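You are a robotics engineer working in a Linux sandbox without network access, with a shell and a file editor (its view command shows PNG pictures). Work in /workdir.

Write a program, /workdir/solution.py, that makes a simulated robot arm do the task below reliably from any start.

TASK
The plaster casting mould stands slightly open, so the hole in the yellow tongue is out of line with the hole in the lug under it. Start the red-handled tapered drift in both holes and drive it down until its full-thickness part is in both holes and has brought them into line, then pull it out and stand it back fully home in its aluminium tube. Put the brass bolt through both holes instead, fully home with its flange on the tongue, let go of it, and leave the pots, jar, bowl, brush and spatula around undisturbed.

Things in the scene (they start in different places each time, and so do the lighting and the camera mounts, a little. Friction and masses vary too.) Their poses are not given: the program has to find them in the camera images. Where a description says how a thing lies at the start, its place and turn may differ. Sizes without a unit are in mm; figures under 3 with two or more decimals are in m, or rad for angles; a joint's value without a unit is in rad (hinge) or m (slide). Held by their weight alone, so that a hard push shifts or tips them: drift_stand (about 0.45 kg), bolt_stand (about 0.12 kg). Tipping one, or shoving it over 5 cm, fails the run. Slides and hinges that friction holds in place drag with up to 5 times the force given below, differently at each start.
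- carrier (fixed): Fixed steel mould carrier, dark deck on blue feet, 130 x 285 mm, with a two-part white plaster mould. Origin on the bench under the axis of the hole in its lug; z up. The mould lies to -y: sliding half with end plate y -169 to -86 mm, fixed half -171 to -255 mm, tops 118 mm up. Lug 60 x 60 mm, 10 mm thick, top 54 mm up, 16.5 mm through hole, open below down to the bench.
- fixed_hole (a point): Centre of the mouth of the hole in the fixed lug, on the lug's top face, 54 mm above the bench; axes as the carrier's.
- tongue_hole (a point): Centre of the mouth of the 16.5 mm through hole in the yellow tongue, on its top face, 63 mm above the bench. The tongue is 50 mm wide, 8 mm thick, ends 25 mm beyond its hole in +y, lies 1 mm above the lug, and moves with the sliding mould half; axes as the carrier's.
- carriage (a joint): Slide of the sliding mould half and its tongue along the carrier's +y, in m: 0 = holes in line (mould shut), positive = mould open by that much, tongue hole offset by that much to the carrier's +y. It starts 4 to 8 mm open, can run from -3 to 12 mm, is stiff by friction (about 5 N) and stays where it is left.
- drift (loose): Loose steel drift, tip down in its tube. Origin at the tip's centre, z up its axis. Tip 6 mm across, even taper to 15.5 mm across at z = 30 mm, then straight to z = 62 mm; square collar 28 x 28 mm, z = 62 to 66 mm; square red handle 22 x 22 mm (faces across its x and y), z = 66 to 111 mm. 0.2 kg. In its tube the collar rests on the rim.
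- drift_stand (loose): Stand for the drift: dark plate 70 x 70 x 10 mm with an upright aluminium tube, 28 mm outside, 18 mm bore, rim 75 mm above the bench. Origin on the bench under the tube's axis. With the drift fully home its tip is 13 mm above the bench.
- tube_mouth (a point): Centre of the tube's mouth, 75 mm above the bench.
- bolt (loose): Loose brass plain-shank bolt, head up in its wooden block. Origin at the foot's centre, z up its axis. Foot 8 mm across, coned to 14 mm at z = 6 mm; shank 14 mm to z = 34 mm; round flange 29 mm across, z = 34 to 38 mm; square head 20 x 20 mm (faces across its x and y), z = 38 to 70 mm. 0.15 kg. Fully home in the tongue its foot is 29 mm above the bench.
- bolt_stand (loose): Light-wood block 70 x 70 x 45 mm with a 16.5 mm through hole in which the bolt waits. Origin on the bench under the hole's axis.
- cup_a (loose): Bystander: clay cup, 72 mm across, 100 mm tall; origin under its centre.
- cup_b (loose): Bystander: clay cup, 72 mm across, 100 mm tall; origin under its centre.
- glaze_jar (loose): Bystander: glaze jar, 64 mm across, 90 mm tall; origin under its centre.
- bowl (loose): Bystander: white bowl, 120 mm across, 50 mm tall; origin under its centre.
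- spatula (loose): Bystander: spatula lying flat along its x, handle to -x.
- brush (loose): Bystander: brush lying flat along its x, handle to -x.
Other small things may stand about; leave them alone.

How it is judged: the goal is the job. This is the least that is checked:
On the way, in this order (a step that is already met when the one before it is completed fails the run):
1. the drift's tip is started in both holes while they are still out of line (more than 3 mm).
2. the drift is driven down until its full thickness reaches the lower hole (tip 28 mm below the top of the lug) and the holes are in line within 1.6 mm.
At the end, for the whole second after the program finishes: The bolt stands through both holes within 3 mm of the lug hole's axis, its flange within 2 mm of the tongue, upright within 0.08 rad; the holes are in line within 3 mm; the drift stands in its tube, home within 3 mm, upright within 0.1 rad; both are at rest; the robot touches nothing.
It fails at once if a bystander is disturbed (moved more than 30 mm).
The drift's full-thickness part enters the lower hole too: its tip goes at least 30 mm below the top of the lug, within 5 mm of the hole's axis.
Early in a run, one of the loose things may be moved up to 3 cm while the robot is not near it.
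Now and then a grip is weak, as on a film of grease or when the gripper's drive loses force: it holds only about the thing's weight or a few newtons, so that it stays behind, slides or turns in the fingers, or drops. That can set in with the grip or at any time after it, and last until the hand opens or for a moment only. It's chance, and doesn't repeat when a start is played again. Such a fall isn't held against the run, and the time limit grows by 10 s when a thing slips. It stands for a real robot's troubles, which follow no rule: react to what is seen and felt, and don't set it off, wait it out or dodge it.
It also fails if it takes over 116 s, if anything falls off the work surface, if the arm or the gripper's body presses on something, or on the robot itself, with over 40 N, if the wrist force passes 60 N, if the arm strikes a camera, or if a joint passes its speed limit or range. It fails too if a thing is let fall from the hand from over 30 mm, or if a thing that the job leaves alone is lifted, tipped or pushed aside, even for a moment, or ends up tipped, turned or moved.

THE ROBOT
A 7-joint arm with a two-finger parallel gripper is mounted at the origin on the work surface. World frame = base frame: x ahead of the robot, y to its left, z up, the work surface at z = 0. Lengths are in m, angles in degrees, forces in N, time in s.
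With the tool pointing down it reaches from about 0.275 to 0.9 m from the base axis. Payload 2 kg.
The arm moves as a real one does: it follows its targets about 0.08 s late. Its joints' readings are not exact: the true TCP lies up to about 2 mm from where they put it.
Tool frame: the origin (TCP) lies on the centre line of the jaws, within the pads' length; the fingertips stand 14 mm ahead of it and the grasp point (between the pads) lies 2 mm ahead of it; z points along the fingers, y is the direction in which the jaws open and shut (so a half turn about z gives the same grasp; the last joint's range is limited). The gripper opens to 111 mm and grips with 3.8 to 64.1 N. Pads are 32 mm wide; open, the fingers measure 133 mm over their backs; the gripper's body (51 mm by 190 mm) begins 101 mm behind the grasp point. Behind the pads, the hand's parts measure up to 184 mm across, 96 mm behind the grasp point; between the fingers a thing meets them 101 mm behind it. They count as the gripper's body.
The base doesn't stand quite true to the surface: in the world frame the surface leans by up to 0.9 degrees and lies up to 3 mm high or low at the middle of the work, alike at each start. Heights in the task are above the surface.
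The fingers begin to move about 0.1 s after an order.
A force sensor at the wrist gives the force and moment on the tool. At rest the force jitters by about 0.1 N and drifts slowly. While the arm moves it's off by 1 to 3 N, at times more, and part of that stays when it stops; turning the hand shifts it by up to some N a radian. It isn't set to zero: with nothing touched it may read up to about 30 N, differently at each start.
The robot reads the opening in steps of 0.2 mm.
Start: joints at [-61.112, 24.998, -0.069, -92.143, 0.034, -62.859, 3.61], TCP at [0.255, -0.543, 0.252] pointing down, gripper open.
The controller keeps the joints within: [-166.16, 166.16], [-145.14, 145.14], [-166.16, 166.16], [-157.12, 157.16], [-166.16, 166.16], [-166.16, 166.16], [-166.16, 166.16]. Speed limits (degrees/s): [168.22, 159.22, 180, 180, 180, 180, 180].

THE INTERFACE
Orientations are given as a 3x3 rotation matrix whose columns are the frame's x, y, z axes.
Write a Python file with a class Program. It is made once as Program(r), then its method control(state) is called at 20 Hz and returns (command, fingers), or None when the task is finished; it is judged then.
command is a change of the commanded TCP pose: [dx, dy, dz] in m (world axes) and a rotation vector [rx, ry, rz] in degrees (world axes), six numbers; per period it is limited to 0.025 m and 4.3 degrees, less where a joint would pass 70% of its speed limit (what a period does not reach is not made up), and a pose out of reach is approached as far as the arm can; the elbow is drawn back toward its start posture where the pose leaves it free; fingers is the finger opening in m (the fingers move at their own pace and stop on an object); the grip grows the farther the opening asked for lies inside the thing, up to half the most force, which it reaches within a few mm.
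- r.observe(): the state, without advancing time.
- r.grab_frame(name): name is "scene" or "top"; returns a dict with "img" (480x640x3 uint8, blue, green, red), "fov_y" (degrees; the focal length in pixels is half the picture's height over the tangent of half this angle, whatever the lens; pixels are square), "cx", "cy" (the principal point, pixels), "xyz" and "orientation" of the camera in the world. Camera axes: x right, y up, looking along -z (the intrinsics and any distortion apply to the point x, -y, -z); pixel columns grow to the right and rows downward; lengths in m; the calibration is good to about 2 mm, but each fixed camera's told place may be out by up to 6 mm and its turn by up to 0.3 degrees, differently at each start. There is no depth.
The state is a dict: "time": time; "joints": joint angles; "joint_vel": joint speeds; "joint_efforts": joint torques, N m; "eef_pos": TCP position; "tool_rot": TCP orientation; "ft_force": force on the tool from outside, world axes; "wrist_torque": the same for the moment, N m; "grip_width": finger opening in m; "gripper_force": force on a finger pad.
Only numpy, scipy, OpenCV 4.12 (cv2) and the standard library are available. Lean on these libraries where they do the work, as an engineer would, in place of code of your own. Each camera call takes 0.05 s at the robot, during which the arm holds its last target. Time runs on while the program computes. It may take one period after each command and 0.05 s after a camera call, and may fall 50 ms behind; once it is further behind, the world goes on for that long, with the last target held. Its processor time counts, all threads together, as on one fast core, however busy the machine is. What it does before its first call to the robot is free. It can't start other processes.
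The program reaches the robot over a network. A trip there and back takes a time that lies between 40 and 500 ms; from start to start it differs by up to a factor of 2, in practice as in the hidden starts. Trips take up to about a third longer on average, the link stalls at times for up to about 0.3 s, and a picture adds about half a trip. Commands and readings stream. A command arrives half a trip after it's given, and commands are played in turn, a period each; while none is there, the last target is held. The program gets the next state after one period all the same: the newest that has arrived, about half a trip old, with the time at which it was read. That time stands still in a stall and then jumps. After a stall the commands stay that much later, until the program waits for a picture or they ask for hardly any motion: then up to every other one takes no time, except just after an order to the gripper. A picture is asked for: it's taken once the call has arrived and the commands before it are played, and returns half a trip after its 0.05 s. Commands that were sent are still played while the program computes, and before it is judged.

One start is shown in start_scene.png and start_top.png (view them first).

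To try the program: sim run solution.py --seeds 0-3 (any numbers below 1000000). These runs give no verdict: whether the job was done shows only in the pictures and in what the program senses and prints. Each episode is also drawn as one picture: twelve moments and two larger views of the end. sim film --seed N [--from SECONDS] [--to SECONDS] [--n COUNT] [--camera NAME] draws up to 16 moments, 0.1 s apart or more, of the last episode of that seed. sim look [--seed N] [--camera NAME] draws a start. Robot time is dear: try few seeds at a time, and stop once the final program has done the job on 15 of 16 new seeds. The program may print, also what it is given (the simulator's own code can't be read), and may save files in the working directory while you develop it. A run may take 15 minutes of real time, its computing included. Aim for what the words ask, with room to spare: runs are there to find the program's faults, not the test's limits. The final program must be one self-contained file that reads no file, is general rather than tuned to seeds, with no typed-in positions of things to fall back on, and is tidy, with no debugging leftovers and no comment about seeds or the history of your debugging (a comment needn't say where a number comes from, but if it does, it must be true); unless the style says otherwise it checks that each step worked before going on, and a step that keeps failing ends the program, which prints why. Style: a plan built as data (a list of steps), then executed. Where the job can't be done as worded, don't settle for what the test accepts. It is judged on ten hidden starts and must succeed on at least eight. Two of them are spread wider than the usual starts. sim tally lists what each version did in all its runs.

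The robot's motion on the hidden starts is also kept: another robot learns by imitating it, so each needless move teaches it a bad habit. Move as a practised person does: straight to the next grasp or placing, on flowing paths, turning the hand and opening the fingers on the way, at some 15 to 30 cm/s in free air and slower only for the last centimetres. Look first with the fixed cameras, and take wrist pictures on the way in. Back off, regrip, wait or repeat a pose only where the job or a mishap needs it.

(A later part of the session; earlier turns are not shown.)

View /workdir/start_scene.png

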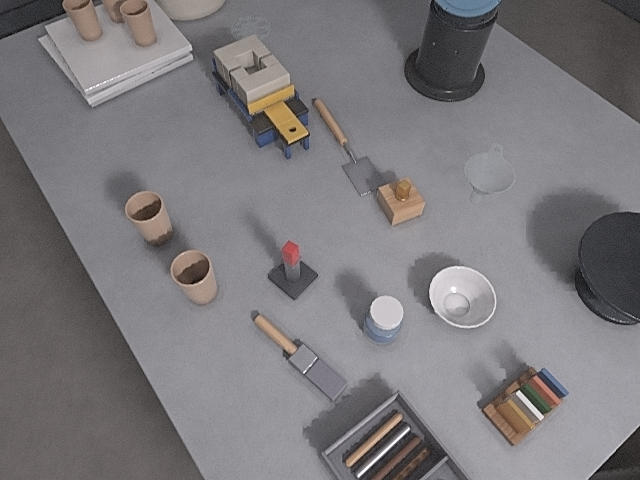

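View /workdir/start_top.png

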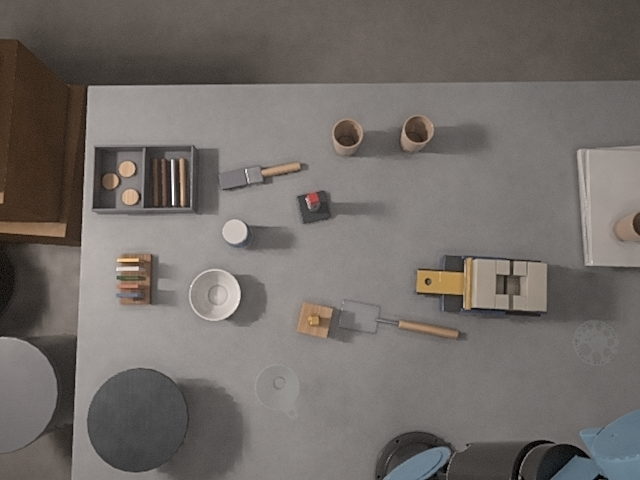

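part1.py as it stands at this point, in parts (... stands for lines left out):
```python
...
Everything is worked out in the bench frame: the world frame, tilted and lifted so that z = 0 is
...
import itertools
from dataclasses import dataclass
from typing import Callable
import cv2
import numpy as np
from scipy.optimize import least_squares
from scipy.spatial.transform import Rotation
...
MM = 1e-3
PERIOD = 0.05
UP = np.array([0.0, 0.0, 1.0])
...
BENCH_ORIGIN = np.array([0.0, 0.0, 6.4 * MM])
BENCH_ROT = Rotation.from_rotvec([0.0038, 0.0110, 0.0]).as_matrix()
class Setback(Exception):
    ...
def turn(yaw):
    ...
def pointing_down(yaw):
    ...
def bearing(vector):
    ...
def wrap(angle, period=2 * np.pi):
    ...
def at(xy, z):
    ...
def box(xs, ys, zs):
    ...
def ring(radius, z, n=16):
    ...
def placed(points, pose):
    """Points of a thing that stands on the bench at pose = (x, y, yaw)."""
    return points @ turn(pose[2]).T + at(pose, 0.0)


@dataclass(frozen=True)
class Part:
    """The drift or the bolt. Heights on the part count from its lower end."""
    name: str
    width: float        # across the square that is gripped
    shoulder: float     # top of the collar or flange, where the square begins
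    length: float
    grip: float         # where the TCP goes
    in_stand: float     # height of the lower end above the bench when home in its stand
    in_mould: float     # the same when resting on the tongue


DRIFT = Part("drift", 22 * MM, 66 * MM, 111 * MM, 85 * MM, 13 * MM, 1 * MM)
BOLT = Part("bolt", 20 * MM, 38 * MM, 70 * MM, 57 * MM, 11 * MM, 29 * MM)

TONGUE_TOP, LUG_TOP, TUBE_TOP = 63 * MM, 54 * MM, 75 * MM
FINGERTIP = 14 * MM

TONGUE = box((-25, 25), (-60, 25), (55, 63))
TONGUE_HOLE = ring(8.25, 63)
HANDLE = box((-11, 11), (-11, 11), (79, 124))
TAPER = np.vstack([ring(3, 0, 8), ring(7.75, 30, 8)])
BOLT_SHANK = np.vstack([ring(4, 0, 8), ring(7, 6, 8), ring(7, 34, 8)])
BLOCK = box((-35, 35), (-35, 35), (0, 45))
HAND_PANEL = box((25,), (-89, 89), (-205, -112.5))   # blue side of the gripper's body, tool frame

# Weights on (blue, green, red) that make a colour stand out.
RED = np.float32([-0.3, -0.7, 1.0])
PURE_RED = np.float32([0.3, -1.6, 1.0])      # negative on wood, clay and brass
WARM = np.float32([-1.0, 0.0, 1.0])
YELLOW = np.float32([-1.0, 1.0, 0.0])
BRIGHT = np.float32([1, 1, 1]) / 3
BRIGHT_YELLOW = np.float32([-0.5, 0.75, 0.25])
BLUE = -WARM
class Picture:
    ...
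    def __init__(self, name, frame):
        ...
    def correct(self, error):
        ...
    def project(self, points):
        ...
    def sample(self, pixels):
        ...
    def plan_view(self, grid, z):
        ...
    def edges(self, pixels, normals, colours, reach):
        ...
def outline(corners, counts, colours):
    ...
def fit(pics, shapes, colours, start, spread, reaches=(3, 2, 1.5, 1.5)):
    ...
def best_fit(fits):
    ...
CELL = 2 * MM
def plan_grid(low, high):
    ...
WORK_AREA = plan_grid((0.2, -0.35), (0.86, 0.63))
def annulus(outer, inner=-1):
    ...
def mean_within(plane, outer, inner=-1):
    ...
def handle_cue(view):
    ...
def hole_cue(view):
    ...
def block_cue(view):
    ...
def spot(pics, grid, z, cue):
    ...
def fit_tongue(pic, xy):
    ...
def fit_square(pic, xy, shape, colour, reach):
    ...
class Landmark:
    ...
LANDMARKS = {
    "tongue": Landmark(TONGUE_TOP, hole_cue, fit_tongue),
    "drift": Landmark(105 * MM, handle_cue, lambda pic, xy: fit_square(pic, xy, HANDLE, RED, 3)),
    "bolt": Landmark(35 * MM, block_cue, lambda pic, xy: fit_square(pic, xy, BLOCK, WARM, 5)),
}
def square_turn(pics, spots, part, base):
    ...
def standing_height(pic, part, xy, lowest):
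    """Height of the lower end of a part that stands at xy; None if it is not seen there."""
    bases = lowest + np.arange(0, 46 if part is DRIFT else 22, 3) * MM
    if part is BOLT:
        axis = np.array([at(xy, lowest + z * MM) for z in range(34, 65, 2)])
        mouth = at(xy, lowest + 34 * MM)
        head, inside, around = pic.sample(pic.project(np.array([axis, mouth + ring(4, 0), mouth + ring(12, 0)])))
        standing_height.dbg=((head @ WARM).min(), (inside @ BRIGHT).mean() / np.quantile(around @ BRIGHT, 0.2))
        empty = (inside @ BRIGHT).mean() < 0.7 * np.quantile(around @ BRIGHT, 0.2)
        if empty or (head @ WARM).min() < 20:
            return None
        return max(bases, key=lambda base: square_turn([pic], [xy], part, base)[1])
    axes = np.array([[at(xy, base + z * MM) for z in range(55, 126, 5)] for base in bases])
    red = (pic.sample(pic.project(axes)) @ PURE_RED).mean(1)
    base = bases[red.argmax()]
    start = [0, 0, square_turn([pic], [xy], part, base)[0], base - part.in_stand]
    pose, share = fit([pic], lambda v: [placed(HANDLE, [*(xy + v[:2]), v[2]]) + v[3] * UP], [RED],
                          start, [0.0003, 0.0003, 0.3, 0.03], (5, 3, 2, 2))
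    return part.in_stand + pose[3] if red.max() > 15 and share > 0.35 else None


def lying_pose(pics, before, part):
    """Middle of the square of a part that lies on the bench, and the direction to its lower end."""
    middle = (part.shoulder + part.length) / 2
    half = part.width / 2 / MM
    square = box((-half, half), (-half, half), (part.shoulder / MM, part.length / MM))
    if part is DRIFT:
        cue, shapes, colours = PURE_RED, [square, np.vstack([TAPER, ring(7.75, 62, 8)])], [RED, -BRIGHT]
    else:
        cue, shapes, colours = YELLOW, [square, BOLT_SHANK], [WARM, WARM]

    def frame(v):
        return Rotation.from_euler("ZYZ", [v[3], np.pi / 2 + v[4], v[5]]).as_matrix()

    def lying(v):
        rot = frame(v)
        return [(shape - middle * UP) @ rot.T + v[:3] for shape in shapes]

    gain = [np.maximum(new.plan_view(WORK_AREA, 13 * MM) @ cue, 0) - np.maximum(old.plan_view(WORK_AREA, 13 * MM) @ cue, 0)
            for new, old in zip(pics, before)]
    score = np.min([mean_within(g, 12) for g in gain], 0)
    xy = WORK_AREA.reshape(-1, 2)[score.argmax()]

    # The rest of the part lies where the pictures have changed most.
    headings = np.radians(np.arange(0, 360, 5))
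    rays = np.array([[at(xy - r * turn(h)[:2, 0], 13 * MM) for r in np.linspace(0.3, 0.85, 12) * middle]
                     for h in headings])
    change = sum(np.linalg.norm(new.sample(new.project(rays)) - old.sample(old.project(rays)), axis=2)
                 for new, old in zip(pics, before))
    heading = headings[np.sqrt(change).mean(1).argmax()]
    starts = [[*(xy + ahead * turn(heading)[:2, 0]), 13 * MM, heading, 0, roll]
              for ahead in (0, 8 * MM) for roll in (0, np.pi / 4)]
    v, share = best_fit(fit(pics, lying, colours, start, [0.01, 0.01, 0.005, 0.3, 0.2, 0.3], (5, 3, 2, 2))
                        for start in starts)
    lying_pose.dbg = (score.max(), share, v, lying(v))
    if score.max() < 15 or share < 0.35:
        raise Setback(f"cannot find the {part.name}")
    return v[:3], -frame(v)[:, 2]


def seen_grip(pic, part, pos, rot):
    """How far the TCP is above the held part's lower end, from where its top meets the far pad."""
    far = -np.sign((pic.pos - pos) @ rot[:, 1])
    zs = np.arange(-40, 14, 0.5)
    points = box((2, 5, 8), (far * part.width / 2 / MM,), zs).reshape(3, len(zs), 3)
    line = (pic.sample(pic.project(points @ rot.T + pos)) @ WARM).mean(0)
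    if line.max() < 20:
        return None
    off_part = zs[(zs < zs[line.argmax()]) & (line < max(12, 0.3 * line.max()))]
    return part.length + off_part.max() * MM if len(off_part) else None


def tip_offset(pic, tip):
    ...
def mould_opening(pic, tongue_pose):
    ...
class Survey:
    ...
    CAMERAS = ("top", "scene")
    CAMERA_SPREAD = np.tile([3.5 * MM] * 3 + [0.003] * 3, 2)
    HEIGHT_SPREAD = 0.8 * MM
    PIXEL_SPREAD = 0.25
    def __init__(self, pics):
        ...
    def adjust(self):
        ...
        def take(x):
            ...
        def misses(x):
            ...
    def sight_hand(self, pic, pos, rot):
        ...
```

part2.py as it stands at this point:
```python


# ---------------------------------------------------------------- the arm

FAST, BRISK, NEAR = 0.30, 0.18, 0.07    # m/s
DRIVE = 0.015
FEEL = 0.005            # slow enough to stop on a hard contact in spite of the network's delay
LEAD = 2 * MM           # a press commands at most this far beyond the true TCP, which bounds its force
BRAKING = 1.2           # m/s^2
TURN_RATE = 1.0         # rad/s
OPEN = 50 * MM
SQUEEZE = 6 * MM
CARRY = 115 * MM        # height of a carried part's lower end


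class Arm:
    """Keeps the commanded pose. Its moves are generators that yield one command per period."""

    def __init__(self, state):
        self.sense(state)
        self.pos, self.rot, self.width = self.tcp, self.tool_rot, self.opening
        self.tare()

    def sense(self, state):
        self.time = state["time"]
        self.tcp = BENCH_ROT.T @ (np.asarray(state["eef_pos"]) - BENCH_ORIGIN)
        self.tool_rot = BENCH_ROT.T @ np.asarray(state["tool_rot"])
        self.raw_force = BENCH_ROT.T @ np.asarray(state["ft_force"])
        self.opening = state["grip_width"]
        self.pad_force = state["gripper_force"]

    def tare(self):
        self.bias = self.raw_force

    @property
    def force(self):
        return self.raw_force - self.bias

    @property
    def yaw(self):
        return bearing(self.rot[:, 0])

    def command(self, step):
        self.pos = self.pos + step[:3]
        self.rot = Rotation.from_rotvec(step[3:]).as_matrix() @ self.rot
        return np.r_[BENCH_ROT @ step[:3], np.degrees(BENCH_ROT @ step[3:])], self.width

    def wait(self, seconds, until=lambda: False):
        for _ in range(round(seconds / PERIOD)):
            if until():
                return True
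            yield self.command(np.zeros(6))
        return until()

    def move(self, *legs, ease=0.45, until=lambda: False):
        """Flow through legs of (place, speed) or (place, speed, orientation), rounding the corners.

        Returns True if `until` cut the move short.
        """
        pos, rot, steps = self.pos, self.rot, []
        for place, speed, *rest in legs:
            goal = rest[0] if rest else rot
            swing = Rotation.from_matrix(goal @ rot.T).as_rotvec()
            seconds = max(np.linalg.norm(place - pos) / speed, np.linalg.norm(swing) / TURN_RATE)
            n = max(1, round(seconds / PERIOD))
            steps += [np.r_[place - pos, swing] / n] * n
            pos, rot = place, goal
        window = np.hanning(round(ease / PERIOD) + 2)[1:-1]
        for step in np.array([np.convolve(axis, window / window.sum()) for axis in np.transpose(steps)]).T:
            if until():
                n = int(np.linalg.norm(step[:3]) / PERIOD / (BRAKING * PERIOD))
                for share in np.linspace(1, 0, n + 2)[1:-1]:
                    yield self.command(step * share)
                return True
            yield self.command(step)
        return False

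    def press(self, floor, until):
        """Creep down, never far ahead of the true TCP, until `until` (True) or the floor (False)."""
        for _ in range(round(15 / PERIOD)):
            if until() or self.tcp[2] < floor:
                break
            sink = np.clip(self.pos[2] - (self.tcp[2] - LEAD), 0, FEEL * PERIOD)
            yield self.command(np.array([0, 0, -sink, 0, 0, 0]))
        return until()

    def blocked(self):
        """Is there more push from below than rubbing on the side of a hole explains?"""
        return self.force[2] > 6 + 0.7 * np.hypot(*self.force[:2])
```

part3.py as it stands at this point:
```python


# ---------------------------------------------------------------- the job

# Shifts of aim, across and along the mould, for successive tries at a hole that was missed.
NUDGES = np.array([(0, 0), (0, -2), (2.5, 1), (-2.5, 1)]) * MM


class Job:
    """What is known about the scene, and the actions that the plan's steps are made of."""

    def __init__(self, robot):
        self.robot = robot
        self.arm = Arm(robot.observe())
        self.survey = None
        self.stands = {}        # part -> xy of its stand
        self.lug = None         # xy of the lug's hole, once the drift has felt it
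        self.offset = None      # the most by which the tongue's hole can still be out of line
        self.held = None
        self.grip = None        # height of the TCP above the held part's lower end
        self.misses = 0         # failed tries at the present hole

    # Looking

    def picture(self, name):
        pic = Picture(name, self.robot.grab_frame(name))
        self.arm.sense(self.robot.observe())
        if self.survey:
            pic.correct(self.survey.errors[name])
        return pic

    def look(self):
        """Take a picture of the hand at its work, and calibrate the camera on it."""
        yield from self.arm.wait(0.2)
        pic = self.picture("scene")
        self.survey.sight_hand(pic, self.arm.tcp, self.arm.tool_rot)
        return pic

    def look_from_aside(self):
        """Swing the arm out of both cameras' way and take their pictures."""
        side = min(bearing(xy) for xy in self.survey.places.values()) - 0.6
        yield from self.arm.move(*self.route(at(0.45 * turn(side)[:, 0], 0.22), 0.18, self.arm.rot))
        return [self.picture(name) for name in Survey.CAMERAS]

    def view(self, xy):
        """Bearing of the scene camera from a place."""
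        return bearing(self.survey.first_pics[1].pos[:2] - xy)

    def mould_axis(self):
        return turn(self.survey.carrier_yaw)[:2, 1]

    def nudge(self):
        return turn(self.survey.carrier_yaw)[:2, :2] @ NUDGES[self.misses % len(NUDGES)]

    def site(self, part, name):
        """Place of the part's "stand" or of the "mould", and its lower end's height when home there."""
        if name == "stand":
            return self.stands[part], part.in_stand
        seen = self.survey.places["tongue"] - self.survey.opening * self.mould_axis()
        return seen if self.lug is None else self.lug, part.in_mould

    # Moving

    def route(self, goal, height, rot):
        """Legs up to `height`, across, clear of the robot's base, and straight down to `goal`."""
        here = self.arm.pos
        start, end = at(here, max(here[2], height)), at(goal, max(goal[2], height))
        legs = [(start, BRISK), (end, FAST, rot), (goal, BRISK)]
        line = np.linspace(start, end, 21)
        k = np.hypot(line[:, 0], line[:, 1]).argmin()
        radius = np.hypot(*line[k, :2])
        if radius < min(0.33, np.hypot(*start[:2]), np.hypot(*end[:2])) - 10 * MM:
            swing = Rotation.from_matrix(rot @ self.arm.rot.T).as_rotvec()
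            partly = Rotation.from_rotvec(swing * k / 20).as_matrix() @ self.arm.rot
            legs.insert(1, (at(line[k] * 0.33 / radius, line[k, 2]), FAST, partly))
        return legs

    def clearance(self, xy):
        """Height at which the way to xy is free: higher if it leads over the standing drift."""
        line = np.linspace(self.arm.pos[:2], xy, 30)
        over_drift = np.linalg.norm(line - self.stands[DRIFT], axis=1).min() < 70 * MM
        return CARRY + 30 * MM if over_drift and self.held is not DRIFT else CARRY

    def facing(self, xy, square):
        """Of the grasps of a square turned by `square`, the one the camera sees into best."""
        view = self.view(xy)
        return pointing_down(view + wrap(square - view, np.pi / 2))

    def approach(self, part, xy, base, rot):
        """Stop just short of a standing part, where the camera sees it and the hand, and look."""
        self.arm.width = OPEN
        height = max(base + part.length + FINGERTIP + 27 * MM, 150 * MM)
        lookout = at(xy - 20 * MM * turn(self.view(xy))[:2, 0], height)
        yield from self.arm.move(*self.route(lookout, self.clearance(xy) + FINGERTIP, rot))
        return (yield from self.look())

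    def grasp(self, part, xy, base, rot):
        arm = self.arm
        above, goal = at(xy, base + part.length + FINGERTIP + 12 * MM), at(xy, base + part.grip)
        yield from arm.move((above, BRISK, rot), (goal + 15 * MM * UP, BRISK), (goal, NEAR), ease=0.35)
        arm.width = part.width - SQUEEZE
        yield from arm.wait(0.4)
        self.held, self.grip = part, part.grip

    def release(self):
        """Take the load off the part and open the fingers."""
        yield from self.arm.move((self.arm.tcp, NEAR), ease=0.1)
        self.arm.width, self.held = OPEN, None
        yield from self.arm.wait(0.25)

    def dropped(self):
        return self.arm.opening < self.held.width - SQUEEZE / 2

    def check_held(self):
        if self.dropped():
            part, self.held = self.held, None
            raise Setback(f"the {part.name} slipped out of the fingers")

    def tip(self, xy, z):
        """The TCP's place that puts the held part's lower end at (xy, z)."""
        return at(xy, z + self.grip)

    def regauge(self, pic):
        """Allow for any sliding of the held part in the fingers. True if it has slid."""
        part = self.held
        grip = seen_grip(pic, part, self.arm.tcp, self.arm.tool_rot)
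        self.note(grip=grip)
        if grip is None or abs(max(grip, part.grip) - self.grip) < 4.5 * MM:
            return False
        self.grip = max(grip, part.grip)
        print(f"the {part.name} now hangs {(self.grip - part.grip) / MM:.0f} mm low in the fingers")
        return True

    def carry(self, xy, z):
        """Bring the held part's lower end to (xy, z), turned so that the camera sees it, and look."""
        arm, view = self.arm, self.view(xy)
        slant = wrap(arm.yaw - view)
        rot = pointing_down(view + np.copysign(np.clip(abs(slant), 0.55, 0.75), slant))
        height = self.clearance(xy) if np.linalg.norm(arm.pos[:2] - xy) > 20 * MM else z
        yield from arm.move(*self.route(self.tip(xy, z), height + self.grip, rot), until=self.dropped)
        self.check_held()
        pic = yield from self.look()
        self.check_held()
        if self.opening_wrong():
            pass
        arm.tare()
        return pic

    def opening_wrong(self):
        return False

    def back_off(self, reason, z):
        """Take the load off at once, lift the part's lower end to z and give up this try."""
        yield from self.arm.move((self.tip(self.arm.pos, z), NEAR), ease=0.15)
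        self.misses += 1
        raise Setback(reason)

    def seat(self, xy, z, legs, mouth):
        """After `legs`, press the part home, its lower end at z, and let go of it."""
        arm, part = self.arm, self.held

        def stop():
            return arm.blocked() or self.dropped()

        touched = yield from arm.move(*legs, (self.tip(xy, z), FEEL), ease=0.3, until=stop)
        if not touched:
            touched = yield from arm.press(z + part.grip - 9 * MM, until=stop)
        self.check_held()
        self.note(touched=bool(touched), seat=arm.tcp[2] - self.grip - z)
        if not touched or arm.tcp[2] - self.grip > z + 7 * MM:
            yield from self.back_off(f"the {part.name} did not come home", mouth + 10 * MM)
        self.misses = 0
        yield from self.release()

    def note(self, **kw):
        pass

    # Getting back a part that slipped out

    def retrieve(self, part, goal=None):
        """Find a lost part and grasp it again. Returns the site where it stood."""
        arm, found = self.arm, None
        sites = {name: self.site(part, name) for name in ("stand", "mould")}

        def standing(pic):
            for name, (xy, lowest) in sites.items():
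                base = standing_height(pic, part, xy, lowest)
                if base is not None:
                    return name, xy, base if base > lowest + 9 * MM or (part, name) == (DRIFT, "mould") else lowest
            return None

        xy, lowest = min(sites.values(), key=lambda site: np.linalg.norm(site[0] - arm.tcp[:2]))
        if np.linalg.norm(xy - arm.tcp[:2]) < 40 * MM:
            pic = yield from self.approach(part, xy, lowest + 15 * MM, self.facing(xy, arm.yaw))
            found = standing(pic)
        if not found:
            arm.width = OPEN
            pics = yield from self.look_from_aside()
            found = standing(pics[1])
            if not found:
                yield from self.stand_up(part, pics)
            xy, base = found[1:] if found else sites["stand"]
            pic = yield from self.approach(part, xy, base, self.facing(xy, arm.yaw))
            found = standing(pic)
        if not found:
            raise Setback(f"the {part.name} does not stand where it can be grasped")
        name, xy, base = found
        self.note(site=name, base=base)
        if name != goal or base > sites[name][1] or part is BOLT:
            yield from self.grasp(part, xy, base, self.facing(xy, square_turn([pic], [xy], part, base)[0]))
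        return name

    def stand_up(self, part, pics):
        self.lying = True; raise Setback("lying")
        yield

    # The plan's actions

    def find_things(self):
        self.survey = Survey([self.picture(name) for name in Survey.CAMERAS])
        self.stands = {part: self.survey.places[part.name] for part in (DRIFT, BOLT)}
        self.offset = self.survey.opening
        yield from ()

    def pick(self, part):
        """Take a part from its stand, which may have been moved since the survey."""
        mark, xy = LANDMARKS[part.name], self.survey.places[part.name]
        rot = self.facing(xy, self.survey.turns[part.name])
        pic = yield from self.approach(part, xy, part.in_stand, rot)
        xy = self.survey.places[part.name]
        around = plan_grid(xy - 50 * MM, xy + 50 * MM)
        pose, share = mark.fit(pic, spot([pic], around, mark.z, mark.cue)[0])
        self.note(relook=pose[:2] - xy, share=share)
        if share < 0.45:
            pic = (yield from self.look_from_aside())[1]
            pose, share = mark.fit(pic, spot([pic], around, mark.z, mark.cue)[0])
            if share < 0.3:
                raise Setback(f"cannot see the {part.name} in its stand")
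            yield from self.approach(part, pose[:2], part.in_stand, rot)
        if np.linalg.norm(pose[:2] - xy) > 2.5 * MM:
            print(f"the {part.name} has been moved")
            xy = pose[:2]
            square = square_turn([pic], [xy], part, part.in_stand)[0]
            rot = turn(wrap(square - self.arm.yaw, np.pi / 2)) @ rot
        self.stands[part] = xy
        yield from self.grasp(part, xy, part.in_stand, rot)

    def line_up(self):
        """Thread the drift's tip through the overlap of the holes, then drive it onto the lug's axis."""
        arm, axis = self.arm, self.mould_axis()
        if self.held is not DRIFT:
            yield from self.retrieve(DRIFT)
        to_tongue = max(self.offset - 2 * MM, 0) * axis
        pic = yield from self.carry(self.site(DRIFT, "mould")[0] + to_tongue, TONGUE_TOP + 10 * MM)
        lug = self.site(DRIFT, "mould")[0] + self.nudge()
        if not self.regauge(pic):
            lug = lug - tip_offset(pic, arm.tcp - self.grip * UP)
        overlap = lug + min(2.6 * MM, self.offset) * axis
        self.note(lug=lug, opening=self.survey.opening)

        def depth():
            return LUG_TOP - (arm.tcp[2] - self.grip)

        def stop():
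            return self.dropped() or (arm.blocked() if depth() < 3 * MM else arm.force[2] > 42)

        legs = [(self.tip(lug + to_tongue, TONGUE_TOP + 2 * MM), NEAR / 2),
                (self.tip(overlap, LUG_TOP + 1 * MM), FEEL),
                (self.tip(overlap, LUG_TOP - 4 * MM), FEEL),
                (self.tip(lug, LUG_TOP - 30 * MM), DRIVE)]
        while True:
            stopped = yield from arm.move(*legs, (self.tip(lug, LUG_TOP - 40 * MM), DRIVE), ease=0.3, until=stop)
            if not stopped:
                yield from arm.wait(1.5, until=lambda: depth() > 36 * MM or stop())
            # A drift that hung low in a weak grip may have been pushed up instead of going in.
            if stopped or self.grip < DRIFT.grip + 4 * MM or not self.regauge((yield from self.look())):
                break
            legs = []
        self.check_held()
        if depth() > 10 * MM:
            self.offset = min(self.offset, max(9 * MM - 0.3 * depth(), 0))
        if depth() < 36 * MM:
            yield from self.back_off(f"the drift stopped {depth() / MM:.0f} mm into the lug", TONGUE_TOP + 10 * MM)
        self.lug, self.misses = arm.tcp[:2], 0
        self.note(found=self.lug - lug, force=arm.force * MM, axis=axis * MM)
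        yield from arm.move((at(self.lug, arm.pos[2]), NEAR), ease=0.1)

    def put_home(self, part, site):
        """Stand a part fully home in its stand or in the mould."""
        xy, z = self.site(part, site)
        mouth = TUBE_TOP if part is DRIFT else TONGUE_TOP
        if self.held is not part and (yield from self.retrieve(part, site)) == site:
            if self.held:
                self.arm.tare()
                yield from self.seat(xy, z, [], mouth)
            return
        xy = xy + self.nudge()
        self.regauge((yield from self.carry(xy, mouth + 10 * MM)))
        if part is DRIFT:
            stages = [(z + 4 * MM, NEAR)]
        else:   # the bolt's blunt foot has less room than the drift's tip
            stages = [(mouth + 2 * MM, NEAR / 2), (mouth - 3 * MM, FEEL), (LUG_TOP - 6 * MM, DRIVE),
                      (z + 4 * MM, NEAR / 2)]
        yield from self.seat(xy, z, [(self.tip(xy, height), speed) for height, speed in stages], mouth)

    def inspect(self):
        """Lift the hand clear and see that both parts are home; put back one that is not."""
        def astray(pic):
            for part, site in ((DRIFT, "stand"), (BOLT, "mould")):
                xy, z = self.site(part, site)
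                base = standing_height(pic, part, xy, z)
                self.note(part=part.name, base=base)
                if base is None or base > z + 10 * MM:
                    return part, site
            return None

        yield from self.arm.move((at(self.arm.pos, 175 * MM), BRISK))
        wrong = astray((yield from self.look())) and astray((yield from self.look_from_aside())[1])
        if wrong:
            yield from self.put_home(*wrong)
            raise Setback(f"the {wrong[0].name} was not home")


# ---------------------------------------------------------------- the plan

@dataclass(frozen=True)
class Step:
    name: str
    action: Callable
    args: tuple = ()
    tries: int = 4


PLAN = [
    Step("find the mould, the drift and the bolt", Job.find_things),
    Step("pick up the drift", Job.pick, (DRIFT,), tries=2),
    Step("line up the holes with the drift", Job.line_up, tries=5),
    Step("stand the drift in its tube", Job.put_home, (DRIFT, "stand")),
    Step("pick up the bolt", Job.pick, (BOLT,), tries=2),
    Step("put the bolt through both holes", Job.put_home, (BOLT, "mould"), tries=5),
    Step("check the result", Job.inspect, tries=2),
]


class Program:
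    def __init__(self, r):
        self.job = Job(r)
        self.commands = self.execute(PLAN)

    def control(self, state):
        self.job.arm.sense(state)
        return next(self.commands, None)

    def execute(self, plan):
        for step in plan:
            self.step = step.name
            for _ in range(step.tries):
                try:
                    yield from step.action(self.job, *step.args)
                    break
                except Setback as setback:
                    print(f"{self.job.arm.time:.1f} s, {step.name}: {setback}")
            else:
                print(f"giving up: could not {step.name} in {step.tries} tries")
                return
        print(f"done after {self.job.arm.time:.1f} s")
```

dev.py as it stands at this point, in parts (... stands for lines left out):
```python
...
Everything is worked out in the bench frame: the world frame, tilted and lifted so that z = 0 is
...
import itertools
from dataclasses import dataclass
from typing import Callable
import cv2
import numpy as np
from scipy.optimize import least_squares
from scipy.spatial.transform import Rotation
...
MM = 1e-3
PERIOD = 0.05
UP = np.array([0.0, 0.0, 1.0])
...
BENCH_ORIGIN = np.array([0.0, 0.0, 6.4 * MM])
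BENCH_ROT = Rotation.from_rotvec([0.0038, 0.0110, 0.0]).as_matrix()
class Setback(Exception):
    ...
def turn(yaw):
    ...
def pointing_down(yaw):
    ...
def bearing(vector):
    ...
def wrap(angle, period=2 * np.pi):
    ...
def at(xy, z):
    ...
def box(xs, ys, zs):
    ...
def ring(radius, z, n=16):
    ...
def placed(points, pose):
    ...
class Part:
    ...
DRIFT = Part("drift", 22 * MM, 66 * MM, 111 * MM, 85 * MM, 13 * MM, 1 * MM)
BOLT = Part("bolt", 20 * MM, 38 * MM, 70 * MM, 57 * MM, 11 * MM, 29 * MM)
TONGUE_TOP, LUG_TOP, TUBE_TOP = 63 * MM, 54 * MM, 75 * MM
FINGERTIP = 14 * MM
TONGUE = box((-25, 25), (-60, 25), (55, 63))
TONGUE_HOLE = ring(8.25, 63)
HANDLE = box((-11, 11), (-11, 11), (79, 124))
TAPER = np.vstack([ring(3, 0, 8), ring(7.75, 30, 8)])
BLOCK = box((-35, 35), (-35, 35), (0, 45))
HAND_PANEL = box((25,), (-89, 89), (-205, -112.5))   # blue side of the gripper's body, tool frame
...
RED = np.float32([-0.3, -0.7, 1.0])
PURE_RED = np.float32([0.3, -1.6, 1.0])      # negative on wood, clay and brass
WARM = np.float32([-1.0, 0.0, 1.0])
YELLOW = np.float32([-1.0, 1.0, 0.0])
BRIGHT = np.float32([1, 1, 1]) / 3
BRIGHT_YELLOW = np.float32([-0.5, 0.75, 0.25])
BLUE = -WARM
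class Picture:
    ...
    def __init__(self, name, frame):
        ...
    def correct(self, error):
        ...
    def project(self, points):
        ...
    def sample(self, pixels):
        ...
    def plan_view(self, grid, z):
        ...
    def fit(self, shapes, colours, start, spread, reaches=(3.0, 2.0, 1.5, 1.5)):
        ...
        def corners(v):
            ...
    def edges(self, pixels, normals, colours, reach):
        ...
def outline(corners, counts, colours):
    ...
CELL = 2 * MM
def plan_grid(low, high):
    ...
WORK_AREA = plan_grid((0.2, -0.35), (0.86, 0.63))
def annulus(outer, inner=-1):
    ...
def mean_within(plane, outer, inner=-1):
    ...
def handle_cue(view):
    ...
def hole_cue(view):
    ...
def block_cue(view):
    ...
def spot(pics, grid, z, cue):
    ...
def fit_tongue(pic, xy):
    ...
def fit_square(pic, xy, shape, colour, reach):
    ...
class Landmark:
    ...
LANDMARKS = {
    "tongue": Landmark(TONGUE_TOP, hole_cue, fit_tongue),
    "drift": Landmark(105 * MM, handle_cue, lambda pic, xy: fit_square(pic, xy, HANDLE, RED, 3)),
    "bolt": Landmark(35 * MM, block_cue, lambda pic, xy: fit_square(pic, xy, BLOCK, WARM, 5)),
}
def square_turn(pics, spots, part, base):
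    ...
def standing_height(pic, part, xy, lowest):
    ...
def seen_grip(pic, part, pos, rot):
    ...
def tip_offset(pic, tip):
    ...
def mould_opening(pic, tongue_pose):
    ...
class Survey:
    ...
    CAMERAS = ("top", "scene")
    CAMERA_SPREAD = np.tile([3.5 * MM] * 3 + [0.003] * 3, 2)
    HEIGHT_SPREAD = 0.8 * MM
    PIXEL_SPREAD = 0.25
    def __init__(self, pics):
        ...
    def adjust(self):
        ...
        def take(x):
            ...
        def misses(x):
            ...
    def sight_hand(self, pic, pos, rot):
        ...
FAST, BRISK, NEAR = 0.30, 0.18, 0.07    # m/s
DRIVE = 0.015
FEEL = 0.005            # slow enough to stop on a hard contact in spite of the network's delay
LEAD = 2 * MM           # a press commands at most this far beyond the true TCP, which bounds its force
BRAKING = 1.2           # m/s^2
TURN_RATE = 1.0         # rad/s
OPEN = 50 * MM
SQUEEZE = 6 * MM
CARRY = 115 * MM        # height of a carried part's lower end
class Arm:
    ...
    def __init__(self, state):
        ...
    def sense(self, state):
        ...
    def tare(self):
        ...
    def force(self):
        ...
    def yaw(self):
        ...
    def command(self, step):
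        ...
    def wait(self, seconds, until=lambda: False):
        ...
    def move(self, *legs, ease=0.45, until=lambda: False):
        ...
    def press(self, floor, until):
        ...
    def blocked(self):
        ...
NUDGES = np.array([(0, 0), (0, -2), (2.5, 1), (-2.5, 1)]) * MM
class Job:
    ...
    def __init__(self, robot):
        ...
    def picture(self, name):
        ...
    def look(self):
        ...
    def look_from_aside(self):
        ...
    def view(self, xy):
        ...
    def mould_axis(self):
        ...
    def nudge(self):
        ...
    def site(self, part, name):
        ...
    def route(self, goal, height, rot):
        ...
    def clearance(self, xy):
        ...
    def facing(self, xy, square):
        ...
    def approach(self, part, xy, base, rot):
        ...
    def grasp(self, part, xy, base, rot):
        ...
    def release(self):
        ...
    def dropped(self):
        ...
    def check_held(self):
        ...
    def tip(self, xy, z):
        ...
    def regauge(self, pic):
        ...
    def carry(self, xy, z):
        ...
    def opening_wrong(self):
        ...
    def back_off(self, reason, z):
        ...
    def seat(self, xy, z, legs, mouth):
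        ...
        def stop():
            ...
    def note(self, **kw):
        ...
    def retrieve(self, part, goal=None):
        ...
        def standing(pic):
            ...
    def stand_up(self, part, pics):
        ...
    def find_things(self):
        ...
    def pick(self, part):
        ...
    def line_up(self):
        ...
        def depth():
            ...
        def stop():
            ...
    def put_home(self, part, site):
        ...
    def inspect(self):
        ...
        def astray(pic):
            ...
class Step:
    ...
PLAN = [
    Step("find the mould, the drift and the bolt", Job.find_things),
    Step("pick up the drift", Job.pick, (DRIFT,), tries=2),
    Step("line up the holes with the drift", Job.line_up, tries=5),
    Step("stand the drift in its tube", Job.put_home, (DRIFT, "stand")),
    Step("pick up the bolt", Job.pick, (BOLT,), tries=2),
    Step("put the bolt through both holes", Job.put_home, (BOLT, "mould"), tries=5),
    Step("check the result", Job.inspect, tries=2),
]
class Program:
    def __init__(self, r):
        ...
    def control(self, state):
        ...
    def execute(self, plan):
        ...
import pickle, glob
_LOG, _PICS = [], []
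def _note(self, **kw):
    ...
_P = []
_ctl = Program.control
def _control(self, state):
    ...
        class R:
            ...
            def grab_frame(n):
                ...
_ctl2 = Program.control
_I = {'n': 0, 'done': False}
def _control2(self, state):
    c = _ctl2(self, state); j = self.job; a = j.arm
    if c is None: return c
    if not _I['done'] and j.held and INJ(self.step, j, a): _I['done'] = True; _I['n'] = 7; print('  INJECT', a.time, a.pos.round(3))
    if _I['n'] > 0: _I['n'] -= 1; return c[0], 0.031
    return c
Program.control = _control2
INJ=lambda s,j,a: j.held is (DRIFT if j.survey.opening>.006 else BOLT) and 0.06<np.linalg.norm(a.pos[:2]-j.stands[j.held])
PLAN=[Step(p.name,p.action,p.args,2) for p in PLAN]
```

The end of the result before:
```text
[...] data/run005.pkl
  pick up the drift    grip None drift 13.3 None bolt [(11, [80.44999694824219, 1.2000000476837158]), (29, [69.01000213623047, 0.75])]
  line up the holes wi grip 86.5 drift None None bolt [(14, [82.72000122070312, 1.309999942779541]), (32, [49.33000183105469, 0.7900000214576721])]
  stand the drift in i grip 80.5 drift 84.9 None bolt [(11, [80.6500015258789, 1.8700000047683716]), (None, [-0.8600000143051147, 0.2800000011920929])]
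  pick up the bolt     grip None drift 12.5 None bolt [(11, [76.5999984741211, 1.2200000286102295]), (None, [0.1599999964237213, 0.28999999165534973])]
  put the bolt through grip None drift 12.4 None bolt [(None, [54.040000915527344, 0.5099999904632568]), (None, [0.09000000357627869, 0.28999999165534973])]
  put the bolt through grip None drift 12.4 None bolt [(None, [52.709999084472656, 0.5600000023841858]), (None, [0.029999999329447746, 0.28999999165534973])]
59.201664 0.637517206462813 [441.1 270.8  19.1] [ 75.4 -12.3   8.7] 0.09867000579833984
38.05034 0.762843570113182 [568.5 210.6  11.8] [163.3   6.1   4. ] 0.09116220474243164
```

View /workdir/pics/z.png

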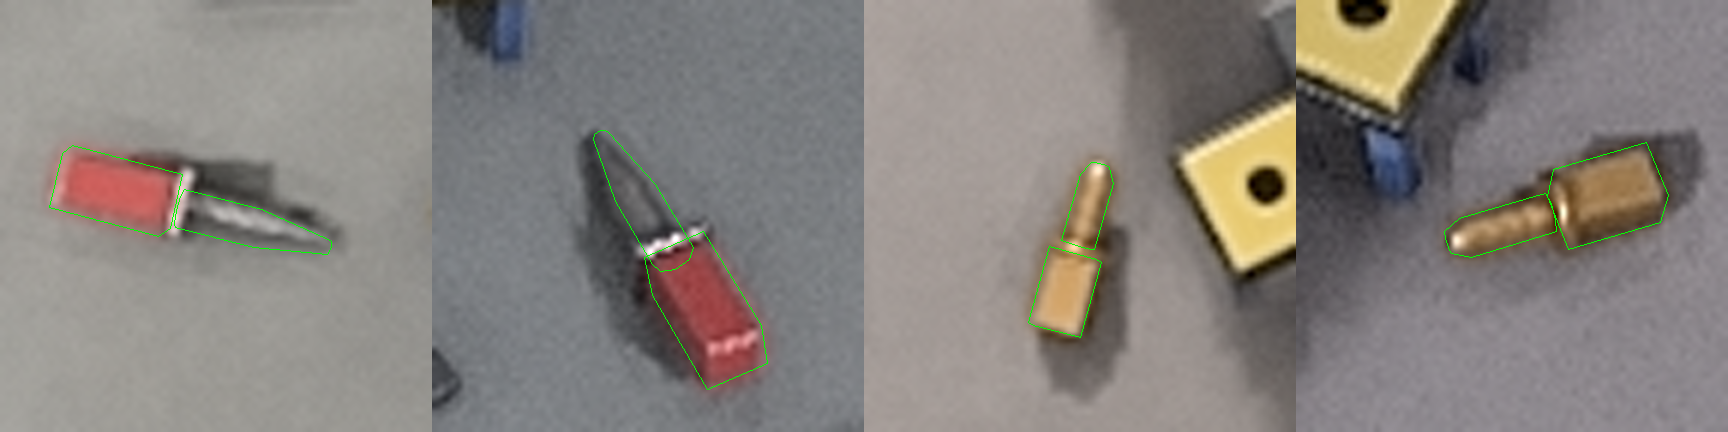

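```bash
cd /workdir; python3 - <<'E'
s=open('part1.py').read()
s=s.replace("        standing_height.dbg=((head @ WARM).min(), (inside @ BRIGHT).mean() / np.quantile(around @ BRIGHT, 0.2))\n","")
s=s.replace("    lying_pose.dbg = (score.max(), share, v, lying(v))\n","")
s=s.replace('''        raise Setback(f"cannot find the {part.name}")
''','''        raise Setback(f"cannot find the {part.name}")
    if abs(v[4] - part.droop) < 0.1:
        v[4] = part.droop
''').replace("13 * MM, heading, 0, roll]","15 * MM, heading, part.droop, roll]")
s=s.replace('''    in_mould: float     # the same when resting on the tongue
''','''    in_mould: float     # the same when resting on the tongue
    stand_top: float
    droop: float        # how far its upper end points below the level when it lies flat
''').replace("13 * MM, 1 * MM)","13 * MM, 1 * MM, 75 * MM, -0.175)").replace("11 * MM, 29 * MM)","11 * MM, 29 * MM, 45 * MM, 0.14)")
s=s.replace("TONGUE_TOP, LUG_TOP, TUBE_TOP = 63 * MM, 54 * MM, 75 * MM","TONGUE_TOP, LUG_TOP = 63 * MM, 54 * MM")
s=s.replace("    return part.in_stand + pose[3] if red.max() > 15 and share > 0.35 else None","    seen = red.max() > 15 and share > 0.35 and abs(part.in_stand + pose[3] - base) < 12 * MM\n    return part.in_stand + pose[3] if seen else None")
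s=s.replace("    return part.length + off_part.max() * MM if","    # Blur makes the part look about 2 mm taller.\n    return part.length + (off_part.max() + 2) * MM if")
s=s.replace('''def seen_grip(''','''def clutter_test(pics):
    """A function that counts the points at which both pictures show something other than bench."""
    masks = [abs(pic.img - cv2.medianBlur(pic.img.astype(np.uint8), 99)).max(2) > 28 for pic in pics]

    def count(points):
        hit = points[:, 2] < 135 * MM
        for pic, mask in zip(pics, masks):
            u, v = np.clip(pic.project(points).round().astype(int), 0, np.array(mask.shape[::-1]) - 1).T
            hit &= mask[v, u]
        return hit.sum()

    return count


def seen_grip(''')
s=s.replace("\n# Weights on","HAND_HULL = np.vstack([box((-20, 0, 20), (-36, -25, 25, 36), range(-90, 1, 15)),\n                       box((-33, 0, 33), range(-105, 106, 15), range(-212, -90, 30))])\nWRIST = 0.37        # rough distance from the TCP back to the wrist\n\n# Weights on")
open('part1.py','w').write(s)

s=open('part2.py').read()
s=s.replace('''    def tare(self):''','''    def resync(self):
        """At rest: adopt the true pose if the arm could not follow the commands. True if it did follow."""
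        twist = Rotation.from_matrix(self.tool_rot @ self.rot.T).magnitude()
        followed = np.linalg.norm(self.tcp - self.pos) < 7 * MM and twist < 0.04
        if not followed:
            self.pos, self.rot = self.tcp, self.tool_rot
        return followed

    def tare(self):''')
open('part2.py','w').write(s)

s=open('part3.py').read()
s=s.replace('''        if self.opening_wrong():
            pass
''','').replace('''    def opening_wrong(self):
        return False

''','')
s=s.replace("        self.stands = {}        # part -> xy of its stand\n","        self.stands = {}        # part -> xy of its stand, once seen from close by\n")
s=s.replace("            return self.stands[part], part.in_stand","            return self.stands.get(part, self.survey.places[part.name]), part.in_stand")
s=s.replace("line - self.stands[DRIFT]",'line - self.site(DRIFT, "stand")[0]')
s=s.replace("        self.stands = {part: self.survey.places[part.name] for part in (DRIFT, BOLT)}\n","")
s=s.replace("        self.survey.sight_hand(pic, self.arm.tcp, self.arm.tool_rot)\n","        self.survey.sight_hand(pic, self.arm.tcp, self.arm.tool_rot)\n        self.arm.resync()\n")
s=s.replace("mouth = TUBE_TOP if part is DRIFT else TONGUE_TOP",'mouth = part.stand_top if site == "stand" else TONGUE_TOP')
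s=s.replace("self.grip) < 4.5 * MM","self.grip) < 5 * MM")
s=s.replace("def look_from_aside(self):\n        \"\"\"Swing the arm out of both cameras' way and take their pictures.\"\"\"","def look_from_aside(self):\n        \"\"\"Swing the arm out of both cameras' way and take their pictures.\"\"\"").replace("0.22), 0.18, self.arm.rot))","0.22), 0.18, pointing_down(0)))")
a=s.index("    # Getting back a part"); b=s.index("    # The plan's actions")
s=s[:a]+'''    def visit_stand(self, part, square):
        """Approach a part in its stand and see whether that has been moved. Returns the picture."""
        mark, xy = LANDMARKS[part.name], self.site(part, "stand")[0]
        rot = self.facing(xy, square)
        pic = yield from self.approach(part, xy, part.in_stand, rot)
        xy = self.site(part, "stand")[0]
        around = plan_grid(xy - 50 * MM, xy + 50 * MM)
        pose, share = mark.fit(pic, spot([pic], around, mark.z, mark.cue)[0])
        self.note(relook=pose[:2] - xy, share=share)
        if share < 0.45:
            pic = (yield from self.look_from_aside())[1]
            pose, share = mark.fit(pic, spot([pic], around, mark.z, mark.cue)[0])
            if share < 0.3:
                raise Setback(f"cannot see the {part.name} in its stand")
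            yield from self.approach(part, pose[:2], part.in_stand, rot)
        if np.linalg.norm(pose[:2] - xy) > 2.5 * MM:
            print(f"the {part.name}'s stand has moved {np.linalg.norm(pose[:2] - xy) / MM:.0f} mm")
            xy = pose[:2]
            self.survey.turns[part.name] = square_turn([pic], [xy], part, part.in_stand)[0]
        self.stands[part] = xy
        return pic

    # Getting back a part that slipped out

    def standing(self, pic, part):
        """(site, xy, height of the lower end) of a part seen upright in its stand or in the mould."""
        for name in ("stand", "mould") if part is DRIFT or self.lug is not None else ("stand",):
            xy, home = self.site(part, name)
            base = standing_height(pic, part, xy, home)
            if base is not None:
                may_be_wedged = (part, name) == (DRIFT, "mould")
                return name, xy, base if may_be_wedged or base > home + 10 * MM else home
        return None

    def retrieve(self, part, goal=None):
        """Find a lost part and grasp it, unless it is plainly home at `goal`. Returns its site."""
        arm, found = self.arm, None
        arm.width = OPEN
        for name in ("stand", "mould"):
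            xy, home = self.site(part, name)
            if np.linalg.norm(xy - arm.tcp[:2]) < 35 * MM:
                pic = yield from self.approach(part, xy, home + 10 * MM, self.facing(xy, arm.yaw))
                found = self.standing(pic, part)
                break
        if not found:
            pics = yield from self.look_from_aside()
            found = self.standing(pics[1], part)
            if found:
                pic = yield from self.approach(part, *found[1:], self.facing(found[1], arm.yaw))
            else:
                yield from self.stand_up(part, pics)
                pic = yield from self.visit_stand(part, bearing(arm.rot[:, 1]))
            found = self.standing(pic, part)
        if not found:
            raise Setback(f"the {part.name} does not stand where it can be grasped")
        name, xy, base = found
        self.note(site=name, base=base)
        # The drift sinks home by its weight; the bolt may be pinched, so it has to be pressed.
        if name != goal or base > self.site(part, name)[1] or part is BOLT:
            yield from self.grasp(part, xy, base, square_turn([pic], [xy], part, base)[0])
        return name

    def stand_up(self, part, pics):
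        """Take a lying part with the hand at a slant, swing it upright and set it into its stand."""
        arm = self.arm
        middle, down = lying_pose(pics, self.survey.first_pics, part)
        print(f"the {part.name} lies on the bench")
        xy, home = self.site(part, "stand")
        end = middle + down * (part.shoulder + part.length) / 2
        take = end - down * (part.shoulder + 24 * MM)
        take[2] = max(take[2], 25 * MM)
        take_rot, put, put_rot = slanted_grasp(take, end, down, at(xy, home + 8 * MM), clutter_test(pics))
        self.note(middle=middle, down=down, take=take, put=put, tz=take_rot[:, 2], pz=put_rot[:, 2])

        def bumped():
            return np.linalg.norm(arm.force) > 8

        def lower(place, rot, last, height):
            yield from arm.move(*self.route(place + last * UP, height, rot), until=lambda: self.held and self.dropped())
            yield from arm.wait(0.8)
            if self.held:
                self.check_held()
            if not arm.resync():
                raise Setback(f"cannot reach to stand the {part.name} up")
            arm.tare()
            yield from arm.move((place + (last - 20 * MM) * UP, DRIVE), (place, NEAR / 2), ease=0.3, until=bumped)

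        arm.width = part.width + 18 * MM
        yield from lower(take, take_rot, 30 * MM, 180 * MM)
        arm.width = part.width - SQUEEZE
        yield from arm.wait(0.5)
        self.held = part
        try:
            yield from lower(put, put_rot, part.stand_top - home + 2 * MM, self.clearance(xy) + put[2] - home)
            yield from arm.wait(0.5)
            self.check_held()
        finally:
            self.held = None
        yield from self.release()

'''+s[b:]
a=s.index("    def pick(self, part)"); b=s.index("    def line_up")
s=s[:a]+'''    def pick(self, part):
        yield from self.visit_stand(part, self.survey.turns[part.name])
        yield from self.grasp(part, *self.site(part, "stand"), self.survey.turns[part.name])

'''+s[b:]
s=s.replace('''    def grasp(self, part, xy, base, rot):
        arm = self.arm
''','''    def grasp(self, part, xy, base, square):
        arm = self.arm
        rot = pointing_down(arm.yaw + wrap(square - arm.yaw, np.pi / 2))
''')
s=s.replace('''class Job:''','''def slanted_grasp(take, end, down, end_goal, clutter):
    """Choose how to hold a lying part at `take` so that its lower `end` can be stood at `end_goal`.

    Returns the hand's orientation for taking it, and its place and orientation for putting it down.
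    """
    jaws = np.cross(UP, down) / np.linalg.norm(np.cross(UP, down))
    raising = Rotation.from_rotvec(jaws * np.arccos(-down[2])).as_matrix()

    def cost(pos, rot):
        wrist = pos - WRIST * rot[:, 2]
        twist = abs(wrap(bearing(rot[:, 1]) + np.pi / 2 - bearing(wrist)))
        stretch = abs(np.hypot(*wrist[:2]) - 0.56)
        return (clutter(HAND_HULL @ rot.T + pos) + (stretch / 0.16) ** 6 + (twist / 1.4) ** 8
                + np.arccos(-rot[2, 2]) ** 2)

    options = []
    for lean, side in itertools.product(np.radians([15, 25, 35, 45, 55]), (1, -1)):
        forward = np.sin(lean) * np.cross(jaws, UP) - np.cos(lean) * UP
        rot = np.c_[np.cross(side * jaws, forward), side * jaws, forward]
        taking = cost(take, rot)
        for yaw in np.radians(np.arange(0, 360, 20)):
            swing = turn(yaw) @ raising
            put = end_goal + swing @ (take - end)
            effort = Rotation.from_matrix(swing).magnitude()
            options.append((taking + cost(put, swing @ rot) + (effort / 2.4) ** 6, rot, put, swing @ rot))
    return min(options, key=lambda option: option[0])[1:]


class Job:''',1)
open('part3.py','w').write(s)
E
cat > mk.sh <<'E'
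if [ -z "$1" ]; then cat part1.py part2.py part3.py hook.py > dev.py; else cat part1.py part2.py part3.py hook.py inj.py > dev.py; echo "INJ=lambda s,j,a: $1" >> dev.py; fi
E
sh mk.sh "j.held is (DRIFT if j.survey.opening>.006 else BOLT) and 0.06<np.linalg.norm(a.pos[:2]-j.stands[j.held])";  sim run dev.py --seeds 0-1
```

```text
seed 0: ran (89.96 s, 1.0 s of it while the program computed)
  peaks (forces smoothed over 0.04 s; joint_speed as a share of its limit): {'wrist_N': 30.35, 'joint_speed': 0.72}
  printed:
      5.3 pick up the drift {'relook': [-0.9, -0.3], 'share': 0.7419500134207986}
      INJECT 7.45 [0.51 0.17 0.2 ]
    9.1 s, line up the holes with the drift: the drift slipped out of the fingers
    the drift lies on the bench
      13.7 line up the holes with the drift {'middle': [499.9, 247.3, 16.8], 'down': [-427.9, -903.8, 3.5], 'take': [500.6, 248.7, 25.0], 'put': [552.1, 213.2, 111.0], 'tz': [-180.9, -382.0, -906.3], 'pz': [740.5, -525.1, -419.4]}
      31.4 line up the holes with the drift {'relook': [-36.0, 2.0], 'share': 0.0}
    34.4 s, line up the holes with the drift: cannot see the drift in its stand
    the drift lies on the bench
      36.2 line up the holes with the drift {'middle': [622.2, 112.0, 14.3], 'down': [400.1, 851.5, -339.0], 'take': [621.6, 110.7, 25.0], 'put': [556.4, 217.8, 114.5], 'tz': [179.7, 382.5, -906.3], 'pz': [181.6, -685.8, -704.8]}
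      51.4 line up the holes with the drift {'relook': [-42.0, -30.0], 'share': 0.0}
    54.3 s, line up the holes with the drift: cannot see the drift in its stand
    the drift lies on the bench
      56.0 line up the holes with the drift {'middle': [722.4, 186.1, 16.3], 'down': [-964.0, 200.8, -174.1], 'take': [723.9, 185.8, 25.0], 'put': [551.8, 212.9, 112.5], 'tz': [-253.4, 52.8, -965.9], 'pz': [770.4, -477.0, -423.0]}
      73.0 line up the holes with the drift {'relook': [-43.8, -13.0], 'share': 0.07907338752303013}
    76.2 s, line up the holes with the drift: cannot see the drift in its stand
    the drift lies on the bench
      77.7 line up the holes with the drift {'middle': [642.9, 142.7, 17.0], 'down': [-686.0, 706.5, -174.1], 'take': [643.9, 141.6, 25.0], 'put': [554.4, 202.3, 112.3], 'tz': [-294.4, 303.2, -906.3], 'pz': [479.5, 663.8, -574.0]}
    88.0 s, line up the holes with the drift: cannot reach to stand the drift up
    giving up: could not line up the holes with the drift in 5 tries
    data/run006.pkl min pad N 0.0 weak ticks 3
seed 1: ran (110.53 s, 0.6 s of it while the program computed)
  peaks (forces smoothed over 0.04 s; joint_speed as a share of its limit): {'wrist_N': 34.67, 'joint_speed': 0.74}
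  printed:
      5.5 pick up the drift {'relook': [-0.0, -0.2], 'share': 0.7749229449292888}
    7.8 s, line up the holes with the drift: the drift slipped out of the fingers
      9.2 line up the holes with the drift {'site': 'stand', 'base': 13.0}
      13.2 line up the holes with the drift {'grip': 88.0}
      13.2 line up the holes with the drift {'lug': [603.5, 129.6], 'opening': 4.2}
      19.2 line up the holes with the drift {'found': [-0.5, 0.9], 'force': [-3.3, 4.5, 4.0], 'axis': [-0.4, 0.9]}
      21.8 stand the drift in its tube {'grip': 81.5}
      24.1 stand the drift in its tube {'touched': True, 'seat': 1.2}
      26.8 pick up the bolt {'relook': [-0.1, -0.0], 'share': 0.947873382341294}
      INJECT 28.9917 [0.41  0.323 0.172]
    30.1 s, put the bolt through both holes: the bolt slipped out of the fingers
    the bolt lies on the bench
      32.8 put the bolt through both holes {'middle': [544.4, 183.0, 12.9], 'down': [-962.0, 234.8, 139.5], 'take': [552.1, 181.1, 25.0], 'put': [354.7, 368.6, 79.2], 'tz': [-251.4, 61.4, -965.9], 'pz': [964.3, -235.4, -121.5]}
      48.1 put the bolt through both holes {'relook': [-0.5, -2.0], 'share': 0.9314560583659581}
    48.1 s, put the bolt through both holes: the bolt does not stand where it can be grasped
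    the bolt lies on the bench
      52.9 put the bolt through both holes {'middle': [232.4, 468.6, 17.4], 'down': [-810.2, 582.2, -67.8], 'take': [238.9, 464.0, 25.0], 'put': [360.6, 367.4, 81.5], 'tz': [-343.2, 246.6, -906.3], 'pz': [842.9, -237.0, -483.1]}
      71.6 put the bolt through both holes {'relook': [3.7, -2.4], 'share': 0.9341296025042264}
    the bolt's stand has moved 4 mm
      71.6 put the bolt through both holes {'site': 'stand', 'base': 11.0}
      76.0 put the bolt through both holes {'grip': 46.5}
      85.6 put the bolt through both holes {'touched': False, 'seat': -9.2}
    86.3 s, put the bolt through both holes: the bolt did not come home
      87.9 put the bolt through both holes {'grip': 47.5}
      96.9 put the bolt through both holes {'touched': False, 'seat': -9.0}
    97.6 s, put the bolt through both holes: the bolt did not come home
      99.2 put the bolt through both holes {'grip': 45.0}
      108.1 put the bolt through both holes {'touched': False, 'seat': -9.1}
    108.8 s, put the bolt through both holes: the bolt did not come home
    giving up: could not put the bolt through both holes in 5 tries
    data/run007.pkl min pad N 0.0 weak ticks 15
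seed 0 drawn, picture: /workdir/pics/film_23_0.png
seed 1 drawn, picture: /workdir/pics/film_23_1.png
2 run
```

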